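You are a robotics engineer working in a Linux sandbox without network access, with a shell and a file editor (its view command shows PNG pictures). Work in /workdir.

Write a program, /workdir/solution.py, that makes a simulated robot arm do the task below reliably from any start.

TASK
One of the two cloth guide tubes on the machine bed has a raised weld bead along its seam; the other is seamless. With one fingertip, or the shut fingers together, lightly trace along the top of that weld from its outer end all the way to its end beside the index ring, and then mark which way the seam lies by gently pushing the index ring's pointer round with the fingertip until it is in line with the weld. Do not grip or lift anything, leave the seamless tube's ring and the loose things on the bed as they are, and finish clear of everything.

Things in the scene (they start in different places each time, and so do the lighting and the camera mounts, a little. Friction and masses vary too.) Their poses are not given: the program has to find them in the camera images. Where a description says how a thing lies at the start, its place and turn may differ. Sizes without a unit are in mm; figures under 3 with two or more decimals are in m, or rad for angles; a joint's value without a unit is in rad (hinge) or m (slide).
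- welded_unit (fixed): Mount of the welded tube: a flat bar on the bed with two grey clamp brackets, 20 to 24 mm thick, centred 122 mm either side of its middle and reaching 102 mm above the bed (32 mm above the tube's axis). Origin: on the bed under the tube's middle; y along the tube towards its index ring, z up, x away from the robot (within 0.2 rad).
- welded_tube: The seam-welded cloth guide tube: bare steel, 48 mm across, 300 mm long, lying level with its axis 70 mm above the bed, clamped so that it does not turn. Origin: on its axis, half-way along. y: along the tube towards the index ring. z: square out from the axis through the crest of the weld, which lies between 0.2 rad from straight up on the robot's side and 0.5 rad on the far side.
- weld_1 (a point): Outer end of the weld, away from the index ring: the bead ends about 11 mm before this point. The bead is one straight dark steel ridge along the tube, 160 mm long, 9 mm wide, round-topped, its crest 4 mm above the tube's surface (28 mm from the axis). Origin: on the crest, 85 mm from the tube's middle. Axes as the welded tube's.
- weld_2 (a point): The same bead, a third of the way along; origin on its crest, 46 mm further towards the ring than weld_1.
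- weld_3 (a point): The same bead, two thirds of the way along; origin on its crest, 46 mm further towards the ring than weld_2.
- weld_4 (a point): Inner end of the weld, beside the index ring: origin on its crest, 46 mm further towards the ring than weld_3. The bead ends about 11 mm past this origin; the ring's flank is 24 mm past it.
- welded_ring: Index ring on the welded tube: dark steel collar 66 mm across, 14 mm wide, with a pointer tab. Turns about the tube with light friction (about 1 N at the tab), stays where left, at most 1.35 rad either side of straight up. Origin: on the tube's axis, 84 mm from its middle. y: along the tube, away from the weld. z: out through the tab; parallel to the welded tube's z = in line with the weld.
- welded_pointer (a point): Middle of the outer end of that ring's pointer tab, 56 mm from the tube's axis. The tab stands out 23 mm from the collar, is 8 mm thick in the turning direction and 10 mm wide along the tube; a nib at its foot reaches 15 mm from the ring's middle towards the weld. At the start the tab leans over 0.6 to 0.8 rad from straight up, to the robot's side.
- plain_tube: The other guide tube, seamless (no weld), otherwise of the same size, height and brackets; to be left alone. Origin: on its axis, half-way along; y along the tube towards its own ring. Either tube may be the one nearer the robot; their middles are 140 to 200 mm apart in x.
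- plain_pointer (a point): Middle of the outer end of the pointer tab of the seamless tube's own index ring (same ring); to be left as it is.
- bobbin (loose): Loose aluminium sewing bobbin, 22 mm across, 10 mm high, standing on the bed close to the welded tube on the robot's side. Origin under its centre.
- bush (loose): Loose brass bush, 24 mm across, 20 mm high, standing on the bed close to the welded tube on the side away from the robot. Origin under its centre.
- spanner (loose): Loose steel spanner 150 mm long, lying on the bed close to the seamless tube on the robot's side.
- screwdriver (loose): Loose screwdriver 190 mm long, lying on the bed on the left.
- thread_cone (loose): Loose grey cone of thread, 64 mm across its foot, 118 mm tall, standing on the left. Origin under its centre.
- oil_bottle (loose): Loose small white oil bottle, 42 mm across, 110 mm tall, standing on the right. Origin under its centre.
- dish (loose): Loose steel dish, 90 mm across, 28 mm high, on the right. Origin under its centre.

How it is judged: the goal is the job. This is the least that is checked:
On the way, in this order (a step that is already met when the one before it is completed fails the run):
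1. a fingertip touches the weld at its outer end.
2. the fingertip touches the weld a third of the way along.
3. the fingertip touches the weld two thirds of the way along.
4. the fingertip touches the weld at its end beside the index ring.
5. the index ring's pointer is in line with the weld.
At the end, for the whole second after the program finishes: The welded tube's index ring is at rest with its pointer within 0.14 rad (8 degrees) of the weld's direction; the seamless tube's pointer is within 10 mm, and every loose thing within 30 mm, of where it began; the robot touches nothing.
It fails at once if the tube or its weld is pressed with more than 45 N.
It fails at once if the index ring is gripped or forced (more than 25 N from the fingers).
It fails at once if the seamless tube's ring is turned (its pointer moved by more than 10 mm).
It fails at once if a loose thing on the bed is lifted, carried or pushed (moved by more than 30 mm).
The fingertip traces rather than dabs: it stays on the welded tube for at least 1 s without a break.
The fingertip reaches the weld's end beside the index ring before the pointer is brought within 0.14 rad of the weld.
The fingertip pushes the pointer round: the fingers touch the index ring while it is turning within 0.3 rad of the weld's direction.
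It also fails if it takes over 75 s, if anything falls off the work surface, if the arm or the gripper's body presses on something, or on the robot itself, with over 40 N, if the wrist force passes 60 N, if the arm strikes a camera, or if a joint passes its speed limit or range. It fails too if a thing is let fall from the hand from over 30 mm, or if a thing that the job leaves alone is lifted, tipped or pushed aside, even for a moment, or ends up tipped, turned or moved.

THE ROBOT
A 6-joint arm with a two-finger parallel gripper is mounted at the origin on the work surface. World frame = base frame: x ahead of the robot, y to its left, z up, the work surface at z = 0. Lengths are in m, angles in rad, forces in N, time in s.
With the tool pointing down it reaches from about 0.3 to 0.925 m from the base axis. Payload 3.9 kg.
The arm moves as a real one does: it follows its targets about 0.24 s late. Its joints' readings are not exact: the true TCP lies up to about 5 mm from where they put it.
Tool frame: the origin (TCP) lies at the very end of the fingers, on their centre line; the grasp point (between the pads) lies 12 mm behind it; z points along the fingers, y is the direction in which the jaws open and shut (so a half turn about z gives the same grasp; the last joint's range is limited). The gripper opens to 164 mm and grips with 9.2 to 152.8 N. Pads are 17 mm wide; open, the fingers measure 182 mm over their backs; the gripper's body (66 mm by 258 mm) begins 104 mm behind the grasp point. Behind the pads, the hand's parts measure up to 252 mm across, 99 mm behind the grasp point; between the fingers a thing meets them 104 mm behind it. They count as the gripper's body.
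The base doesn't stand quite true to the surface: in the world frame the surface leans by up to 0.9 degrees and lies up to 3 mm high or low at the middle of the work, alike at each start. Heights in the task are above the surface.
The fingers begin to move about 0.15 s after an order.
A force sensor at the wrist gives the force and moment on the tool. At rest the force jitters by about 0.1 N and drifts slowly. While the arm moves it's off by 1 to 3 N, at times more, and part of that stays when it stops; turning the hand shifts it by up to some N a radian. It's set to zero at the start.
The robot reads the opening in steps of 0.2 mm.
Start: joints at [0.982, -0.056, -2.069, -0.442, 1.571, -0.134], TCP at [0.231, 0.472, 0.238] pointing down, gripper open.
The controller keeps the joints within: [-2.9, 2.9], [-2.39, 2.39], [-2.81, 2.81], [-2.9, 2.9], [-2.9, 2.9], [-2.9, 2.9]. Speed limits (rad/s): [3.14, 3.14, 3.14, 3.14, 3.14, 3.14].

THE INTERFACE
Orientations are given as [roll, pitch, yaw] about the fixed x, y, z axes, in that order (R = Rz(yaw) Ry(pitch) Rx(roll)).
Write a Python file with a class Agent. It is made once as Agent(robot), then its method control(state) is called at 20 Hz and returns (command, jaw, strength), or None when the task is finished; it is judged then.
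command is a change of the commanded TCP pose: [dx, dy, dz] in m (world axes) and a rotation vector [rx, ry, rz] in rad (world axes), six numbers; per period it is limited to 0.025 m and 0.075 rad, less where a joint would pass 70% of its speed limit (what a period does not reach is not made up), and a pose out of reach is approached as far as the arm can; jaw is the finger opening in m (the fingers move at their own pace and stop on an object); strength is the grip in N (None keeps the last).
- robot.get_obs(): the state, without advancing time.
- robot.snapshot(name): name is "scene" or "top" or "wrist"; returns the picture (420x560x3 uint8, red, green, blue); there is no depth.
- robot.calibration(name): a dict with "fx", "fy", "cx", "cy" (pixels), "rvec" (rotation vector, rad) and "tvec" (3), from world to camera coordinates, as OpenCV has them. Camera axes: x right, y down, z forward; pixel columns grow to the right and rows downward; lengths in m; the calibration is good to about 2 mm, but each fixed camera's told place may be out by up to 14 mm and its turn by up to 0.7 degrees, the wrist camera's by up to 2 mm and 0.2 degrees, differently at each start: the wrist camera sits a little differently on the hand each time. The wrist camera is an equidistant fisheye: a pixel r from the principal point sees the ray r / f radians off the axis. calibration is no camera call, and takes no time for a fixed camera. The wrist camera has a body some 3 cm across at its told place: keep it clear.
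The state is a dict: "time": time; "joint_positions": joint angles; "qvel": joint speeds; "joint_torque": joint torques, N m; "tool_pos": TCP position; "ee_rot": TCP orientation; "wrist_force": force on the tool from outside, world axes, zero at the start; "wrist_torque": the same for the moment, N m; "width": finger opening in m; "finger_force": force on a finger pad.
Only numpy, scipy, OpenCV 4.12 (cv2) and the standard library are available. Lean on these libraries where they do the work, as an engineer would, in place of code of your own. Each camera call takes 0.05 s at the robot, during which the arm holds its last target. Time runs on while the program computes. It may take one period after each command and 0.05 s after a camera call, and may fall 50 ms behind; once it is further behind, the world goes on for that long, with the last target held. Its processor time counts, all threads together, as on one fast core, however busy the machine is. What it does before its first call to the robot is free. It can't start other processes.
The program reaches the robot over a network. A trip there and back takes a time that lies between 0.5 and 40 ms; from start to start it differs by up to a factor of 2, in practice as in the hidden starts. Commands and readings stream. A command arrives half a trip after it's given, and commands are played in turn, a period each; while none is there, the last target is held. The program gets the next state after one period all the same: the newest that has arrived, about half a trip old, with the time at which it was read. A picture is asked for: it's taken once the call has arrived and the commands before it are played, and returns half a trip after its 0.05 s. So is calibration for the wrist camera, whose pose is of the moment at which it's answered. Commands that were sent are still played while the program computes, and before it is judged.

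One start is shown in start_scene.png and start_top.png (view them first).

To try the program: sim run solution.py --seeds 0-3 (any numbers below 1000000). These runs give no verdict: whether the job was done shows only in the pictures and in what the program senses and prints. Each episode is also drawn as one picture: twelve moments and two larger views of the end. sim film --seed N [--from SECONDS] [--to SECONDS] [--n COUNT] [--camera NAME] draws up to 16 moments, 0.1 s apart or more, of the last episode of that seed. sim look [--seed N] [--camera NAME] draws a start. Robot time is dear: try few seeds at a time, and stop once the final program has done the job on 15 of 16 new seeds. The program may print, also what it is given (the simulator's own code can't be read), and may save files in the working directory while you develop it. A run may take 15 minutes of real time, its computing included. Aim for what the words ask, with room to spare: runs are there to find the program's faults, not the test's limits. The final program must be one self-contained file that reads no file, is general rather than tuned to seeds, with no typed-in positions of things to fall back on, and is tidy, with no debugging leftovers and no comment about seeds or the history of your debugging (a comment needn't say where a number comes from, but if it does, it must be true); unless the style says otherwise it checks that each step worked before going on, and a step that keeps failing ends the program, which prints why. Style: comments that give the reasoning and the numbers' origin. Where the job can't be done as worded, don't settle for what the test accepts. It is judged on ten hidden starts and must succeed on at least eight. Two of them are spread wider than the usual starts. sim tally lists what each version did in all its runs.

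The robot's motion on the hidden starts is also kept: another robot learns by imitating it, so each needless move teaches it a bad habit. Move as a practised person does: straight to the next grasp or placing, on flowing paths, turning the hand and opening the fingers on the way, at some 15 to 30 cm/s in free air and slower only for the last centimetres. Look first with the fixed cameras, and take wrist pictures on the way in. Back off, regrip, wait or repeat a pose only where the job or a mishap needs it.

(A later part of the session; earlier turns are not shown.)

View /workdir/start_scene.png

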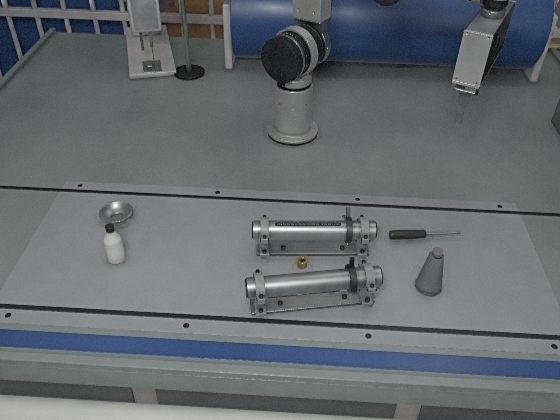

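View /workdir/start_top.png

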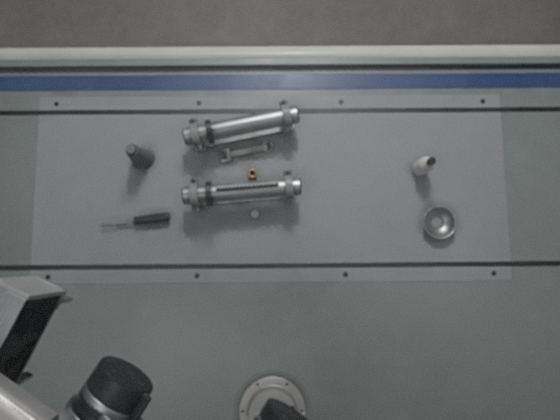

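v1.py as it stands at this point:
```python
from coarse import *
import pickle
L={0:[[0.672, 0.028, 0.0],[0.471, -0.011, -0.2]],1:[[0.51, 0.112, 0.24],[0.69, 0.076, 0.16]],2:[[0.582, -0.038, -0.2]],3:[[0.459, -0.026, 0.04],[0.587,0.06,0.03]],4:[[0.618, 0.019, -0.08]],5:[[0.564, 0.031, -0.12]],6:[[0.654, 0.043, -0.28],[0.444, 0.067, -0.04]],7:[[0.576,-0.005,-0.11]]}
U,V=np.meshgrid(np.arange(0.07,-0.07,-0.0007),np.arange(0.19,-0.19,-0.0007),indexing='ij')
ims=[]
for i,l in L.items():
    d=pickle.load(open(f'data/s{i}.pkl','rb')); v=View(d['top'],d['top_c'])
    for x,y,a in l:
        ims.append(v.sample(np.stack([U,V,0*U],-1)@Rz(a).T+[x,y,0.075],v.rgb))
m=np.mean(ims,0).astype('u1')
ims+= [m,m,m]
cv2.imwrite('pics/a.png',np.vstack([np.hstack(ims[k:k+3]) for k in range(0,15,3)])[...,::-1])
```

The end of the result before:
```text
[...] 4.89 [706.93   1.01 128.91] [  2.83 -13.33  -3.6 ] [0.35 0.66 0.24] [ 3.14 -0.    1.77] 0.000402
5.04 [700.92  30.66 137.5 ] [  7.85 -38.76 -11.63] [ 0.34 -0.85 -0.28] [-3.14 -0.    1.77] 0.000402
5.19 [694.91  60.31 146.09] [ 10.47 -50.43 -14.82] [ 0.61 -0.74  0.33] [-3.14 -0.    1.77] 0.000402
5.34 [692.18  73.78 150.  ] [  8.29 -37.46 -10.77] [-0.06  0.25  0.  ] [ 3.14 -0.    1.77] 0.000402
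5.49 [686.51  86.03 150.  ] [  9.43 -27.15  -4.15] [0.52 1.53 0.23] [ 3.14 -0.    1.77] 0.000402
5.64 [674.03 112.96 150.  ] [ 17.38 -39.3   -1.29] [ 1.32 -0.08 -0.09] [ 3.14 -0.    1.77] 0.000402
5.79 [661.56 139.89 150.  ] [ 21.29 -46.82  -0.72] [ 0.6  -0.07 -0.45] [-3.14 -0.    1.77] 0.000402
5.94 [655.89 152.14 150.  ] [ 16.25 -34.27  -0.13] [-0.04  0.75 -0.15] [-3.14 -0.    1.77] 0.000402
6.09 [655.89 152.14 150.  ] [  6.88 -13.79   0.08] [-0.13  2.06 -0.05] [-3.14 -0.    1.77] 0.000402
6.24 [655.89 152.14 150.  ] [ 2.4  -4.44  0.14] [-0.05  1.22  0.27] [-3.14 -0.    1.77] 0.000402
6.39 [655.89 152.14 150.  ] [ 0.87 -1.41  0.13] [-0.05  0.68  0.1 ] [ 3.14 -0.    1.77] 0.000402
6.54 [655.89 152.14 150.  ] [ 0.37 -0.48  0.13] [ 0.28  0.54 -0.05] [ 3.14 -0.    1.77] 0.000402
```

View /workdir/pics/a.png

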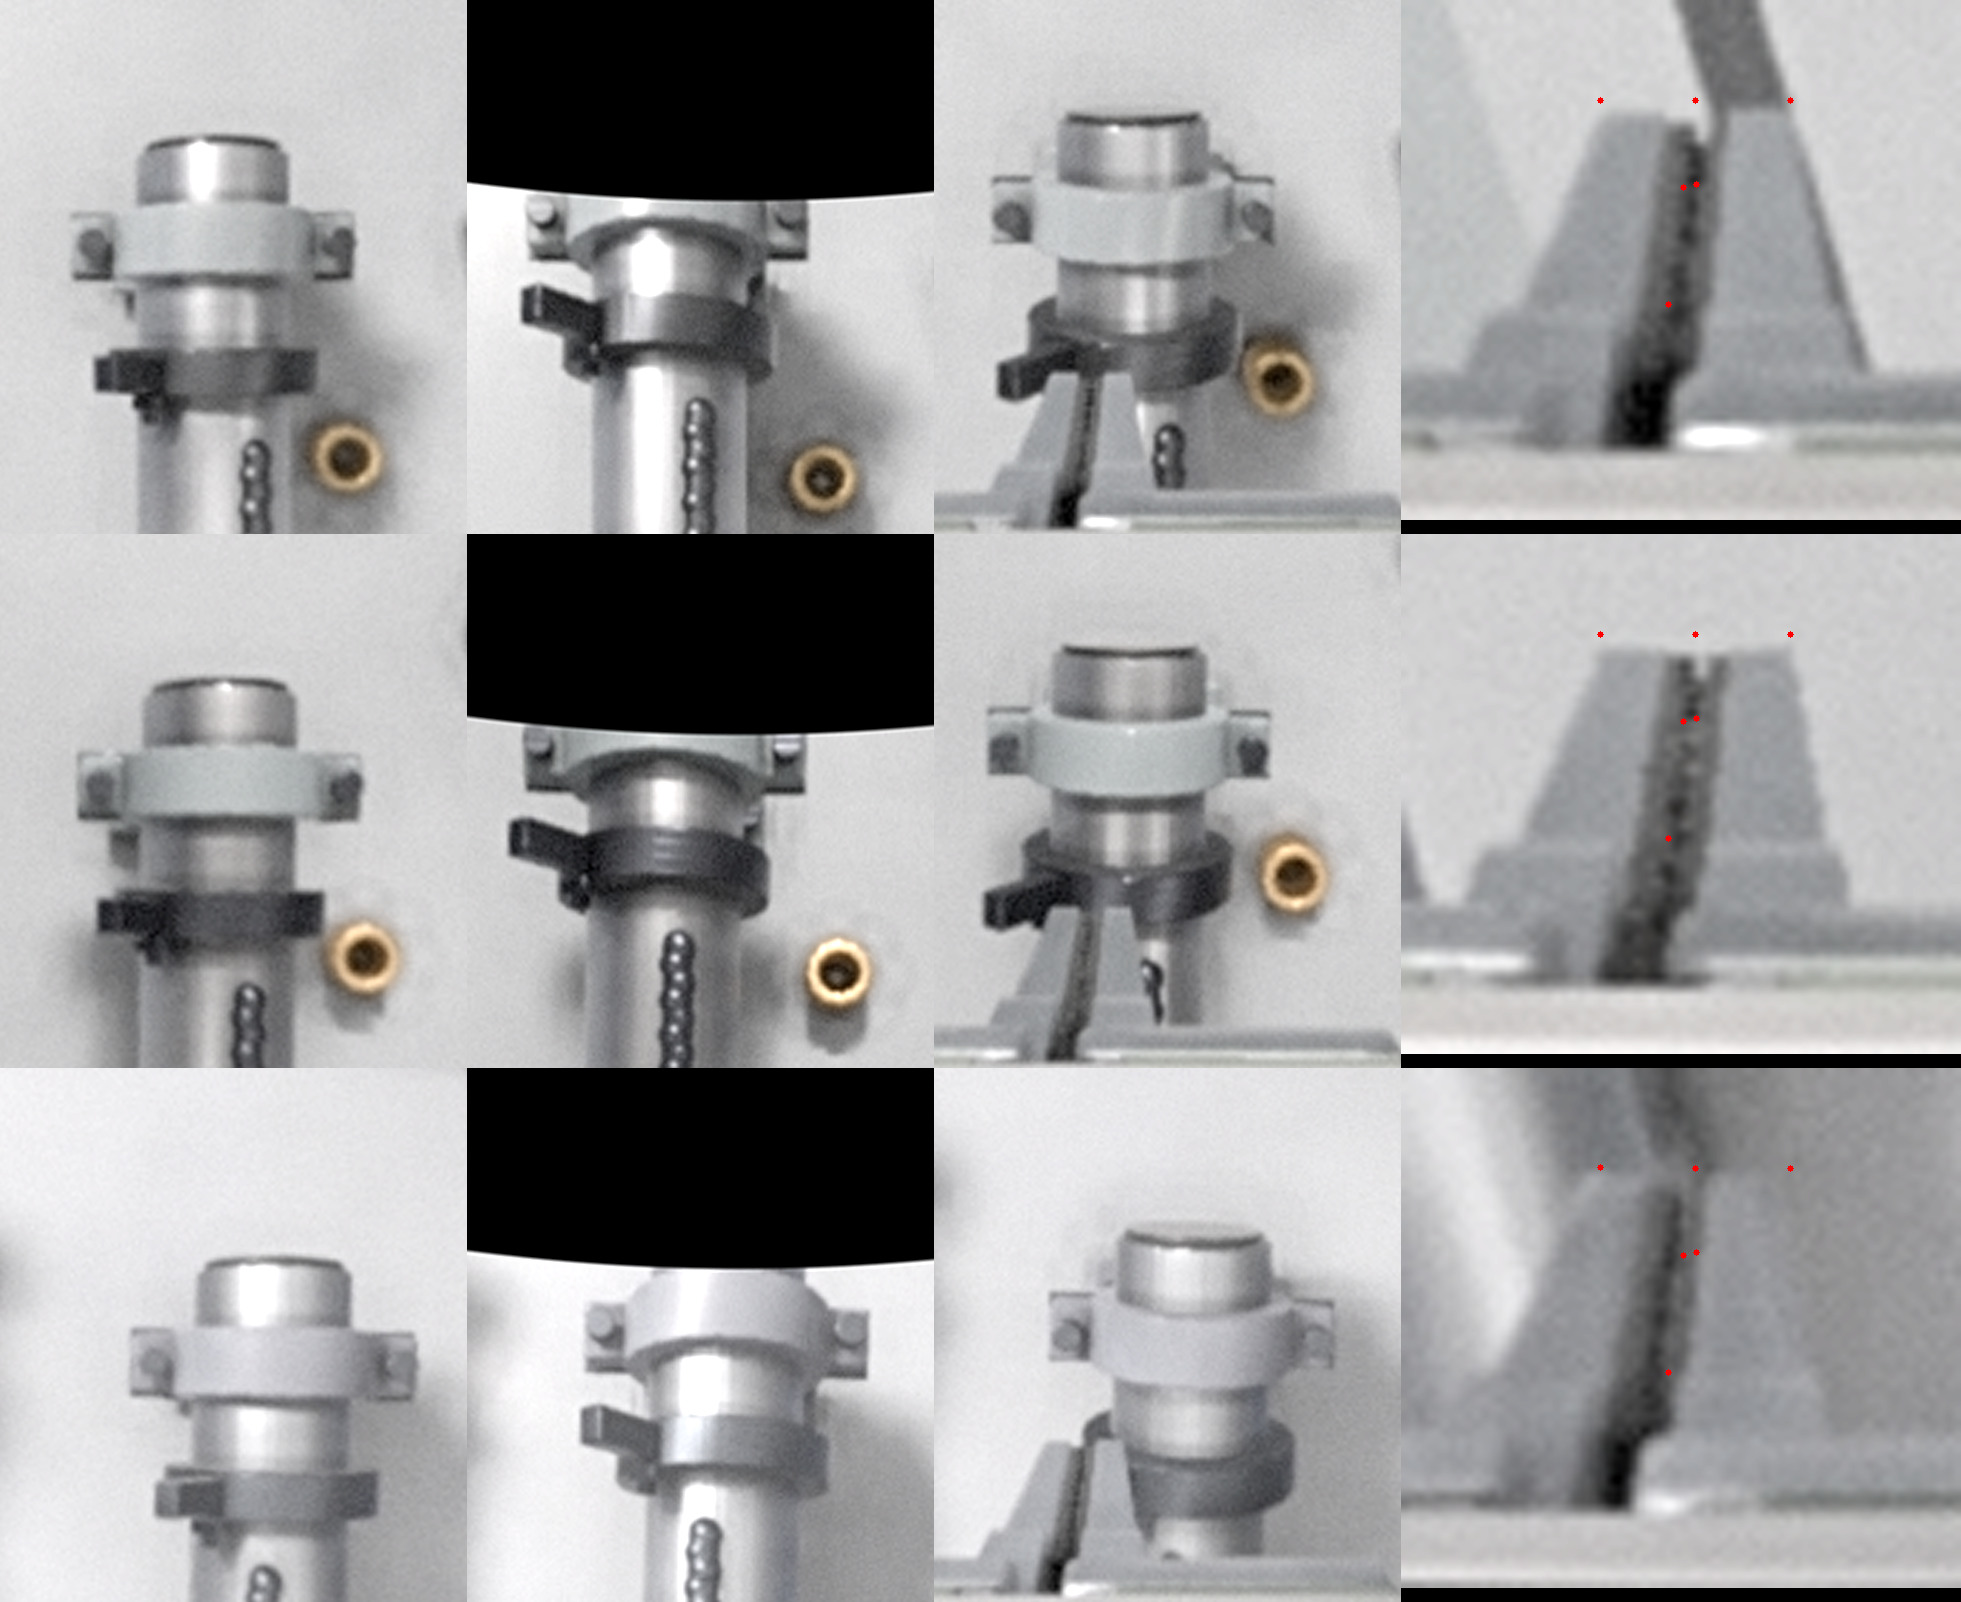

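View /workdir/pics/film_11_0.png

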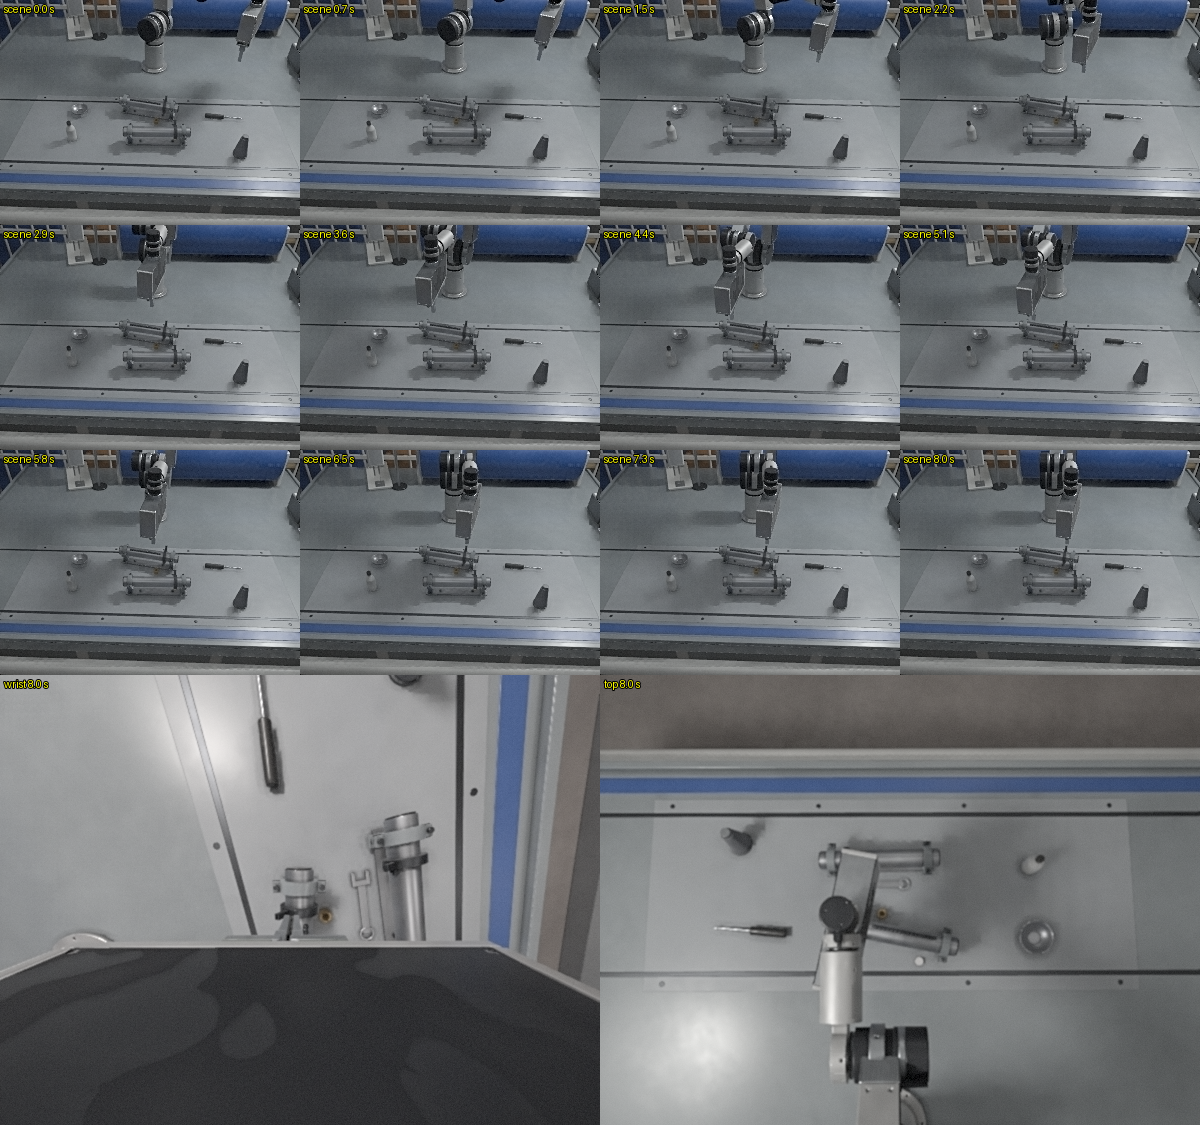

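```bash
cd /workdir; cat > vision.py <<'E'
"""Trace the weld on a cloth guide tube, then push the index ring's pointer into line with it.

The fixed cameras tell roughly where the welded tube is.  Wrist pictures taken on the way in fix
its pose and the angles of the weld and the pointer, by fitting an outline model to their edges.
The wrist camera shares the fingertip's joint-reading error, so that error drops out.  The shut
fingers find the weld's height by touch, slide along it under force control, hop over to the
pointer and push it round, and a last picture checks the result.

Units are m, rad, N and s.  The "tube frame" has its origin on the axis at the tube's middle, y
towards the ring, x away from the robot and z up.  Angles about the tube are counted from
straight up, positive away from the robot.
"""
from collections import deque

import cv2
import numpy as np
from scipy.interpolate import BPoly, interp1d
from scipy.optimize import least_squares
from scipy.spatial.transform import Rotation, Slerp

# Sizes from the task's description.
AXIS_HEIGHT = 0.070
TUBE_R, TUBE_HALF = 0.024, 0.150
CREST_R, BEAD_R = 0.028, 0.0045
BEAD_START, BEAD_END = -0.096, 0.064          # 11 mm beyond weld_1 and weld_4
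RING_Y, RING_R, RING_HALF = 0.084, 0.033, 0.007
TAB_R, TAB_HALF_THICK, TAB_HALF_WIDE = 0.056, 0.004, 0.005
BRACKET_Y, BRACKET_R, BRACKET_HALF = 0.122, 0.032, 0.010
FINGER_HALF_THICK = 0.009                     # shut fingers, over their backs: (182 - 164) / 2 mm
FINGER_HALF_WIDE = 0.0085

# Sizes measured in wrist pictures.
EAR_X, EAR_Z, BOLT_X = 0.043, 0.006, 0.037    # a bracket's ears: end, top face, bolt
FINGER_TAPER = 0.07                           # slope of a finger's back
BODY_ROW = 264                                # the gripper's body hides the rows below this one


class Failure(Exception):
    """A step did not work and cannot be put right."""


def turn(axis, angle):
    return Rotation.from_euler(axis, angle).as_matrix()


def radial(angle):
    """Unit vector out from the tube's axis."""
    return np.array([np.sin(angle), 0.0, np.cos(angle)])


def grid(xs, ys, z=0.0):
    x, y = np.meshgrid(xs, ys, indexing="ij")
    return np.stack([x, y, np.full_like(x, z)], axis=-1)


class View:
    """A picture with the pose and the lens of the camera that took it."""

    def __init__(self, rgb, calibration, fisheye=False):
        self.rgb = rgb
        # Log brightness makes contrast independent of the light; the offset calms dark noise.
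        self.shade = np.log(cv2.cvtColor(rgb, cv2.COLOR_RGB2GRAY).astype(np.float32) + 10)
        self.axes = Rotation.from_rotvec(calibration["rvec"]).as_matrix().T
        self.eye = -self.axes @ calibration["tvec"]
        self.focal = np.array([calibration["fx"], calibration["fy"]])
        self.centre = np.array([calibration["cx"], calibration["cy"]])
        self.fisheye = fisheye

    def project(self, points):
        ray = (points - self.eye) @ self.axes
        if not self.fisheye:
            return ray[..., :2] / ray[..., 2:] * self.focal + self.centre
        off_axis = np.hypot(ray[..., :1], ray[..., 1:2]) + 1e-12
        return ray[..., :2] * (np.arctan2(off_axis, ray[..., 2:]) / off_axis) * self.focal + self.centre

    def shade_at(self, points):
        return sample(self.shade, self.project(points))


def sample(image, pixels):
    return cv2.remap(image, pixels.astype(np.float32), None, cv2.INTER_LINEAR,
                     borderMode=cv2.BORDER_REPLICATE)


# ---------------------------------------------------------------- fixed cameras: which tube, where

CELL = 0.003                                  # about one pixel of the top camera


def lengthwise_detail(image):
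    """What changes along a tube.  The shading across it depends on the light and is dropped."""
    return cv2.GaussianBlur(image, (0, 0), 0.6) - cv2.GaussianBlur(image, (0, 0), sigmaX=3, sigmaY=0.6)


def tube_templates():
    """A tube from above, in rough log shades read off top pictures: one template for each end."""
    x, y, _ = np.moveaxis(grid(np.arange(-46, 47) * CELL / 3, np.arange(-169, 170) * CELL / 3), -1, 0)
    from_bracket = abs(abs(y) - BRACKET_Y)
    tube = (abs(x) < TUBE_R) & (abs(y) < TUBE_HALF)
    image = np.where(tube, 0.2 - 0.7 * (x / TUBE_R) ** 2, 0).astype(np.float32)
    image[tube & (abs(y) > TUBE_HALF - 0.004)] = -0.5                           # rims
    image[(abs(x) < BRACKET_R) & (from_bracket < BRACKET_HALF + 0.004)] = -0.3  # brackets' shadows
    image[(abs(x) < BRACKET_R) & (from_bracket < BRACKET_HALF)] = 0.0           # brackets
    image[np.hypot(abs(x) - BOLT_X, from_bracket) < 0.006] = -0.6               # bolts
    image[(abs(x) < RING_R) & (abs(y - RING_Y) < RING_HALF)] = -0.8             # ring
    image = lengthwise_detail(cv2.resize(image, None, fx=1 / 3, fy=1 / 3, interpolation=cv2.INTER_AREA))
    ring_end = np.arange(image.shape[1]) > image.shape[1] // 2
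    return [half / abs(half).sum() for half in (image * ring_end, image * ~ring_end)]


TEMPLATES = tube_templates()


def find_tubes(top):
    """Middle and yaw of the (at most two) tubes in the top picture, the best match first."""
    # The search covers the bed within the arm's reach, and well over the stated 0.2 rad of yaw.
    area = grid(np.arange(-0.36, 0.36, CELL), np.arange(-0.51, 0.51, CELL))
    rows, cols = np.array(TEMPLATES[0].shape) // 2
    matches = []
    for yaw in np.linspace(-0.4, 0.4, 17):
        points = area @ turn("z", yaw).T + [0.6, 0.0, AXIS_HEIGHT]
        # Saturating the contrast, and asking for both ends, keeps one strong blot from scoring.
        image = np.tanh(lengthwise_detail(top.shade_at(points + [0, 0, EAR_Z])) / 0.12)
        ends = [cv2.matchTemplate(image, half, cv2.TM_CCORR).clip(0) for half in TEMPLATES]
        score = np.sqrt(ends[0] * ends[1])
        # In sample pictures tubes scored 0.23 or more and everything else 0.16 or less.
        for i, j in np.argwhere((score > 0.17) & (score == cv2.dilate(score, np.ones((15, 15))))):
            matches.append((score[i, j], points[i + rows, j + cols], yaw))
    tubes = []
    for _, middle, yaw in sorted(matches, key=lambda match: -match[0]):
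        if all(abs((middle - other) @ turn("z", other_yaw)[:, 0]) > 2 * RING_R for other, other_yaw in tubes):
            tubes.append((middle, yaw))
    return tubes[:2]


def weld_evidence(top, scene, middle, yaw):
    """How much a tube looks like the welded one.  The wrist camera confirms the choice later."""
    # The scene camera resolves the bead's ripples, while a bare tube is smooth along its length.
    # The strip is wide because the two fixed cameras may disagree by some centimetres.
    strip = grid(np.arange(-0.05, 0.05, 0.0015), np.arange(BEAD_START - 0.03, BEAD_END + 0.03, 0.0015), TUBE_R)
    ripple = 0.0
    for skew in np.linspace(-0.04, 0.04, 5):
        image = scene.shade_at(strip @ turn("z", yaw + skew).T + middle)
        roughness = cv2.blur(abs(image - cv2.blur(image, (7, 1))), (9, 3))
        ripple = max(ripple, np.percentile(roughness, 45, axis=1).max())
    # The brass bush, the only yellow thing of its size, stands just beyond the welded tube.
    beyond = grid(np.arange(0.04, 0.11, CELL), np.arange(-0.1, 0.1, CELL), 0.02 - AXIS_HEIGHT)
    colour = cv2.blur(sample(top.rgb, top.project(beyond @ turn("z", yaw).T + middle)).astype(np.float32), (7, 7))
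    yellow = (colour[..., 0] - colour[..., 2]) / (colour[..., 0] + colour[..., 2] + 20)
    # Measured: ripple is 0.05 to 0.14 on a weld and mostly below 0.05 without one.
    return ripple + (0.05 if yellow.max() > 0.08 else 0.0)


# ---------------------------------------------------------------- wrist camera: the tube's pose

class WristView(View):
    """A wrist picture, with its edges and the part of it that the hand leaves free."""

    def __init__(self, rgb, mount, tool_pos, tool_axes):
        """mount is the camera's calibration, given in the tool frame instead of the world's."""
        super().__init__(rgb, mount, fisheye=True)
        self.free = np.zeros_like(self.shade)
        self.free[4:BODY_ROW, 4:-4] = 1
        # The fingers' outline, 4 mm too large to allow for the mount's error.
        fingers = np.array([[FINGER_HALF_WIDE + 0.004, side * (FINGER_HALF_THICK + 0.004 + FINGER_TAPER * up), -up]
                            for side, up in ((-1, 0.08), (-1, 0), (1, 0), (1, 0.08))])
        cv2.fillConvexPoly(self.free, self.project(fingers).round().astype(np.int32), 0)
        self.axes, self.eye = tool_axes @ self.axes, tool_axes @ self.eye + tool_pos
        smooth = cv2.GaussianBlur(self.shade, (0, 0), 0.7)
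        self.gradient = cv2.merge([cv2.Sobel(smooth, -1, dx, 1 - dx, scale=1 / 8) * self.free for dx in (1, 0)])

    def sees(self, pixels):
        return sample(self.free, pixels) > 0.99

    def edge_strength(self, pixels, normals, dark_inside):
        """0 to 1 for an edge across the normals.  It saturates, so that faint edges count too."""
        gradient = sample(self.gradient, pixels)
        across = gradient[..., 0] * normals[..., 0] + gradient[..., 1] * normals[..., 1]
        across = np.where(dark_inside, across.clip(0), abs(across))
        return across / (np.hypot(gradient[..., 0], gradient[..., 1]) + 0.05)


X, Y, Z, YAW, SLOPE, WELD, POINTER = range(7)  # entries of a tube's state
FIXED = -1                                     # marks edges that turn with neither weld nor pointer
PIECE = 5                                      # points to a piece of edge


class Outline:
    """The edges of a tube that show from a given eye point (tube frame), as short pieces.

    Each point has a tangent, an outward direction, the part that it belongs to and whether that
    part is dark.  The weld's and the pointer's points are stored as if these stood straight up.
    """

    def __init__(self, eye, state):
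        self._pieces = []
        along = np.array([0.0, 1.0, 0.0])
        facing = np.arctan2(eye[0], eye[2])
        for side in (-1, 1):
            def flank(radius, y0, y1, dark=False, count=2):
                out = radial(facing + side * np.arccos(radius / np.hypot(eye[0], eye[2])))
                self._line(radius * out + y0 * along, radius * out + y1 * along, out, FIXED, dark, count)

            # The tube's long flanks are left out: they mirror the bed and merge with the bar.
            flank(TUBE_R, BRACKET_Y + BRACKET_HALF + 0.003, TUBE_HALF - 0.001, count=3)
            flank(RING_R, RING_Y - RING_HALF, RING_Y + RING_HALF, dark=True, count=3)
            # Where the ring's dark side face shows, the ring's outline runs on the tube.
            y = RING_Y + side * RING_HALF
            self._arc(TUBE_R if side * (eye[1] - y) > 0 else RING_R, y, facing, side * along, True)
            for bracket in (-BRACKET_Y, BRACKET_Y):
                y = bracket + side * BRACKET_HALF
                self._arc(BRACKET_R, y, facing, side * along, False)
                self._line([side * EAR_X, bracket - BRACKET_HALF, EAR_Z], [side * EAR_X, bracket + BRACKET_HALF, EAR_Z],
                           [side, 0, 0], FIXED, False, 3)
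                for ear in (-1, 1):
                    self._line([ear * BRACKET_R, y, EAR_Z], [ear * EAR_X, y, EAR_Z], side * along, FIXED, False, 1)
            out = radial(facing - state[WELD] + side * np.pi / 2)
            edge = [0, 0, CREST_R - BEAD_R] + BEAD_R * out
            edge[2] = max(edge[2], CREST_R - BEAD_R)      # the bead's lower half is inside the tube
            self._line(edge + (BEAD_START + BEAD_R) * along, edge + (BEAD_END - BEAD_R) * along, out, WELD, True, 12)
        self._arc(TUBE_R, TUBE_HALF, facing, along, False)
        self._tab(eye @ turn("y", state[POINTER]))
        self.points, self.tangents, self.outwards, self.part, self.dark = map(np.concatenate, zip(*self._pieces))

    def _add(self, points, tangents, outward, part, dark):
        ones = np.ones_like(points)
        self._pieces.append((points, ones * tangents, ones * outward, [part] * len(points), [dark] * len(points)))

    def _line(self, start, end, outward, part, dark, count):
        span = np.subtract(end, start)
        share = (np.arange(count * PIECE)[:, None] + 0.5) / (count * PIECE)
        self._add(start + share * span, span / np.linalg.norm(span), outward, part, dark)

    def _arc(self, radius, y, facing, outward, dark):
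        angle = facing + np.linspace(-1.1, 1.1, 4 * PIECE)
        sin, cos, zero = np.sin(angle), np.cos(angle), np.zeros_like(angle)
        self._add(np.c_[radius * sin, zero + y, radius * cos], np.c_[cos, zero, -sin], outward, FIXED, dark)

    def _tab(self, eye):
        """The tab is a box; its silhouette lies where a seen face meets an unseen one."""
        half = np.array([TAB_HALF_THICK, TAB_HALF_WIDE, (TAB_R - RING_R) / 2])
        middle = np.array([0, RING_Y, TAB_R - half[2]])
        x, y, z = np.eye(3)
        for a, b in ((x, y), (x, -y), (-x, y), (-x, -y), (z, x), (z, -x), (z, y), (z, -y)):
            edge = middle + (a + b) * half
            sight = eye - edge
            if (sight @ a > 0) != (sight @ b > 0):
                span = (1 - abs(a + b)) * half
                self._line(edge - span, edge + span, a * abs(sight @ b) + b * abs(sight @ a), POINTER, True, 2)

    def place(self, state, points):
        """World positions of the outline's points (or of points beside them) for a tube's state."""
        points = points.copy()
        for part in (WELD, POINTER):
            points[self.part == part] = points[self.part == part] @ turn("y", state[part]).T
        return points @ turn("ZX", state[[YAW, SLOPE]]).T + state[:3]

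    def in_picture(self, view, state):
        """Pixels of the points, and the edges' outward unit normals there."""
        pixels, ahead, outside = (view.project(self.place(state, self.points + 1e-4 * step))
                                  for step in (0, self.tangents, self.outwards))
        normals = (ahead - pixels)[:, ::-1] * [1, -1]
        normals *= np.sign((normals * (outside - pixels)).sum(axis=1, keepdims=True))
        return pixels, normals / (np.linalg.norm(normals, axis=1, keepdims=True) + 1e-12)


class Tube:
    """What is known of the welded tube: a state and its covariance, improved by each picture."""

    # Doubt after the coarse search; the surface may be 3 mm and 0.9 degrees off, the arm 5 mm.
    FIRST_DOUBT = np.array([0.005, 0.005, 0.005, 0.02, 0.01, 0.2, 0.2])
    # Doubt added between pictures by the joints' errors and the pictures' timing.
    DRIFT = np.array([0.001, 0.0015, 0.0007, 0.003, 0.002, 0.01, 0.02])

    def __init__(self, middle, yaw):
        # Weld and pointer start in the middle of their stated ranges, until they are seen.
        self.state = np.array([*middle, yaw, 0.0, 0.15, -0.7])
        self.covariance = np.diag(self.FIRST_DOUBT ** 2)

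    @property
    def axes(self):
        return turn("ZX", self.state[[YAW, SLOPE]])

    def to_world(self, points):
        return np.asarray(points) @ self.axes.T + self.state[:3]

    def to_local(self, points):
        return (points - self.state[:3]) @ self.axes

    def search_place(self, view):
        """Slide the ring's end of the outline over the top camera's error: 14 mm and 0.7 degrees."""
        outline = Outline(self.to_local(view.eye), self.state)
        keep = (outline.part == FIXED) & (outline.points[:, 1] > 0)
        normals = outline.in_picture(view, self.state)[1][keep]
        steps = np.arange(-0.033, 0.034, 0.0015)
        shifts = grid(steps, steps).reshape(-1, 1, 3)
        pixels = view.project(outline.place(self.state, outline.points)[keep] + shifts)
        score = view.edge_strength(pixels, normals, outline.dark[keep]).mean(axis=1)
        self.state[:3] += shifts[score.argmax(), 0]
        return score.max()

    def search_weld(self, view):
        """Find the dark rippled line on the tube, and from it the yaw.  Returns its contrast."""
        ys = np.arange(BEAD_START + BEAD_R, BEAD_END - BEAD_R, 0.001)
        angles = np.arange(-1.0, 1.2, 0.03)
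        surface = np.array([TUBE_R * radial(angle) for angle in angles])[:, None] + np.outer(ys, [0, 1, 0])
        pivot = np.array([0, BRACKET_Y, 0])               # this end is already in place
        beside = 10                                       # rows: 7 mm, just clear of the bead
        found = []
        for skew in np.linspace(-0.08, 0.08, 17):
            pixels = view.project(self.to_world((surface - pivot) @ turn("z", skew).T + pivot))
            seen = view.sees(pixels).all(axis=0)
            if seen.sum() < 40:
                continue
            image = sample(view.shade, pixels[:, seen])
            shade = cv2.blur(image, (9, 7))
            darkness = ((shade[:-2 * beside] + shade[2 * beside:]) / 2 - shade[beside:-beside]).clip(0)
            ripple = cv2.blur(abs(image - cv2.blur(image, (9, 1))), (9, 11))[beside:-beside]
            contrast = np.sqrt(darkness * ripple).mean(axis=1)
            found.append((contrast.max(), skew, angles[beside + contrast.argmax()]))
        contrast, skew, self.state[WELD] = max(found, default=(0.0, 0.0, 0.0))
        self.state[:3] = self.to_world(pivot - turn("z", skew) @ pivot)
        self.state[YAW] += skew
        return contrast

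    def search_pointer(self, view, low, high):
        """Find the pointer between two angles.  Returns its outline's mean edge strength."""
        found = []
        for angle in np.arange(low, high, 0.03):
            self.state[POINTER] = angle
            outline = Outline(self.to_local(view.eye), self.state)
            pixels, normals = outline.in_picture(view, self.state)
            tab = outline.part == POINTER
            found.append((view.edge_strength(pixels[None, tab], normals[tab], True).mean(), angle))
        strength, self.state[POINTER] = max(found)
        self.covariance[POINTER, :] = self.covariance[:, POINTER] = 0
        self.covariance[POINTER, POINTER] = 0.03 ** 2
        return strength

    def refine(self, view):
        """Pull the outline onto the nearest edges.  Returns the share of seen pieces that fit."""
        prior = self.state.copy()
        whiten = np.linalg.inv(np.linalg.cholesky(self.covariance + np.diag(self.DRIFT ** 2)))
        for reach in (5.0, 2.5):                          # pixels to either side of the outline
            outline = Outline(self.to_local(view.eye), self.state)
            pixels, normals = outline.in_picture(view, self.state)
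            offsets = np.linspace(-reach, reach, 41)
            strength = view.edge_strength(pixels + offsets[:, None, None] * normals, normals, outline.dark)
            strength = strength.reshape(len(offsets), -1, PIECE).mean(axis=2)
            strength *= np.exp(-0.5 * (offsets[:, None] / reach) ** 2)        # prefer the nearer edge
            seen = view.sees(pixels.reshape(-1, PIECE, 2)).all(axis=1)
            offset, weight = offsets[strength.argmax(axis=0)], 2 * strength.max(axis=0) * seen

            def misses(state):
                moved = view.project(outline.place(state, outline.points)) - pixels
                return (moved * normals).sum(axis=1).reshape(-1, PIECE).mean(axis=1) - offset

            fit = least_squares(lambda state: np.r_[weight * misses(state), whiten @ (state - prior)],
                                self.state, loss="soft_l1", x_scale=self.FIRST_DOUBT, ftol=1e-3, max_nfev=8)
            self.state = fit.x
        self.covariance = np.linalg.inv(fit.jac.T @ fit.jac)
        return ((abs(misses(self.state)) < 1.2) & (weight > 0.4)).sum() / max(seen.sum(), 1)
E
cat > dv.py <<'E'
import cv2,numpy as np
def overlay(M,v,t,y0=-0.14,res=0.0004):
    Y,Xx=np.meshgrid(np.arange(0.17,y0,-res),np.arange(-0.065,0.065,res),indexing='ij')
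    im=cv2.remap(v.rgb,v.project(t.to_world(np.stack([Xx,Y,0*Y+0.015],-1))).astype('f4'),None,cv2.INTER_CUBIC)
    im=cv2.convertScaleAbs(im,alpha=1.4)
    e=t.to_local(v.eye); o=M.Outline(e,t.state); P=t.to_local(o.place(t.state,o.points))
    Q=e+(P-e)*((0.015-e[2])/(P[:,2:]-e[2]))
    for q,k in zip(Q,o.part): cv2.circle(im,(int(round((q[0]+0.065)/res)),int(round((0.17-q[1])/res))),1,{-1:(255,0,0),5:(0,255,0),6:(255,255,0)}[k],-1)
    return im
E
cat > v3.py <<'E'
import vision as M
from vision import *
from dv import *
import pickle,glob,time
cv2.setNumThreads(1)
np.set_printoptions(precision=4,suppress=True,linewidth=200)
rows=[]
for f in sorted(glob.glob('data/w_*')):
    d=pickle.load(open(f,'rb')); x,y,a=d['guess']; row=[]
    for im,c,A,B,E in d['pics']:
        Rt=turn('xyz',B['ee_rot']); Rc=Rotation.from_rotvec(c['rvec']).as_matrix()
        mount=dict(c,rvec=Rotation.from_matrix(Rc@Rt).as_rotvec(),tvec=Rc@B['tool_pos']+c['tvec'])
        k=(B['time']-0.05-A['time'])/(B['time']-A['time'])
        v=WristView(im,mount,A['tool_pos']*(1-k)+k*B['tool_pos'],turn('xyz',A['ee_rot']))
        t=Tube([x,y,0.07],a); T=[time.thread_time()]
        s=t.search_place(v);T+=[time.thread_time()]; w=t.search_weld(v);T+=[time.thread_time()]; p=t.search_pointer(v,-1,-.4);T+=[time.thread_time()]; r=t.refine(v);T+=[time.thread_time()]
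        print(np.round([s,w,p,r],2),t.state,np.sqrt(np.diag(t.covariance))[[2,5]],np.diff(T).round(3),((B['tool_pos']-A['tool_pos'])/(B['time']-A['time'])).round(2))
        row.append(overlay(M,v,t,-0.1))
    rows.append(np.hstack(row))
cv2.imwrite('pics/a.png',np.vstack(rows)[...,::-1])
E
OMP_NUM_THREADS=1 python3 v3.py
```

View /workdir/pics/a.png

```text
[0.51 0.   0.55 0.81] [ 0.4643 -0.0195  0.0682 -0.1921 -0.0021  0.1614 -0.4632] [0.0021 0.0376] [0.077 0.021 0.033 0.02 ] [ 0.1  -0.25 -0.03]
[0.57 0.2  0.63 0.92] [ 0.4621 -0.0188  0.071  -0.2026 -0.0029  0.4629 -0.6133] [0.002  0.0293] [0.066 0.028 0.034 0.022] [ 0.07 -0.19 -0.02]
[0.35 0.19 0.55 0.95] [ 0.4641 -0.0194  0.0675 -0.1927  0.0029  0.3905 -0.5021] [0.0008 0.0176] [0.058 0.028 0.032 0.024] [-0.  0. -0.]
[0.5  0.   0.44 0.98] [ 0.462  -0.0192  0.0662 -0.2077  0.0006 -0.     -0.6323] [0.0016 0.2002] [0.058 0.022 0.034 0.021] [-0.  0.  0.]
[0.49 0.   0.57 0.83] [ 0.5753 -0.0491  0.0695 -0.1578 -0.0008  0.103  -0.4921] [0.0021 0.0391] [0.057 0.022 0.034 0.023] [ 0.15 -0.26 -0.03]
[0.56 0.17 0.65 0.91] [ 0.5729 -0.0503  0.0738 -0.1748 -0.0011  0.2687 -0.6585] [0.0019 0.0241] [0.058 0.029 0.033 0.023] [ 0.11 -0.2  -0.02]
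[0.39 0.22 0.78 1.  ] [ 0.5734 -0.0475  0.0688 -0.1725 -0.0051  0.2392 -0.6848] [0.0009 0.0145] [0.062 0.03  0.034 0.023] [-0.  0. -0.]
[0.56 0.   0.58 0.98] [ 0.5739 -0.0478  0.0685 -0.163  -0.      0.     -0.6926] [0.0015 0.2002] [0.059 0.022 0.034 0.022] [0. 0. 0.]
[0.48 0.   0.49 0.85] [ 0.7037  0.0534  0.069   0.1885  0.0026 -0.1092 -0.4797] [0.0021 0.0862] [0.056 0.023 0.032 0.017] [ 0.21 -0.21 -0.03]
[0.51 0.15 0.51 0.94] [ 0.6994  0.0529  0.0736  0.1652 -0.0028 -0.1514 -0.6327] [0.0019 0.0236] [0.062 0.027 0.033 0.021] [ 0.16 -0.16 -0.02]
[0.37 0.17 0.52 0.95] [ 0.7008  0.0524  0.0711  0.1706  0.0016 -0.1777 -0.5117] [0.0016 0.0185] [0.063 0.03  0.035 0.023] [ 0.  0. -0.]
[0.42 0.   0.   0.97] [ 0.7006  0.0531  0.0703  0.171   0.0022  0.     -0.43  ] [0.0018 0.2002] [0.065 0.023 0.037 0.021] [-0.  0. -0.]
```

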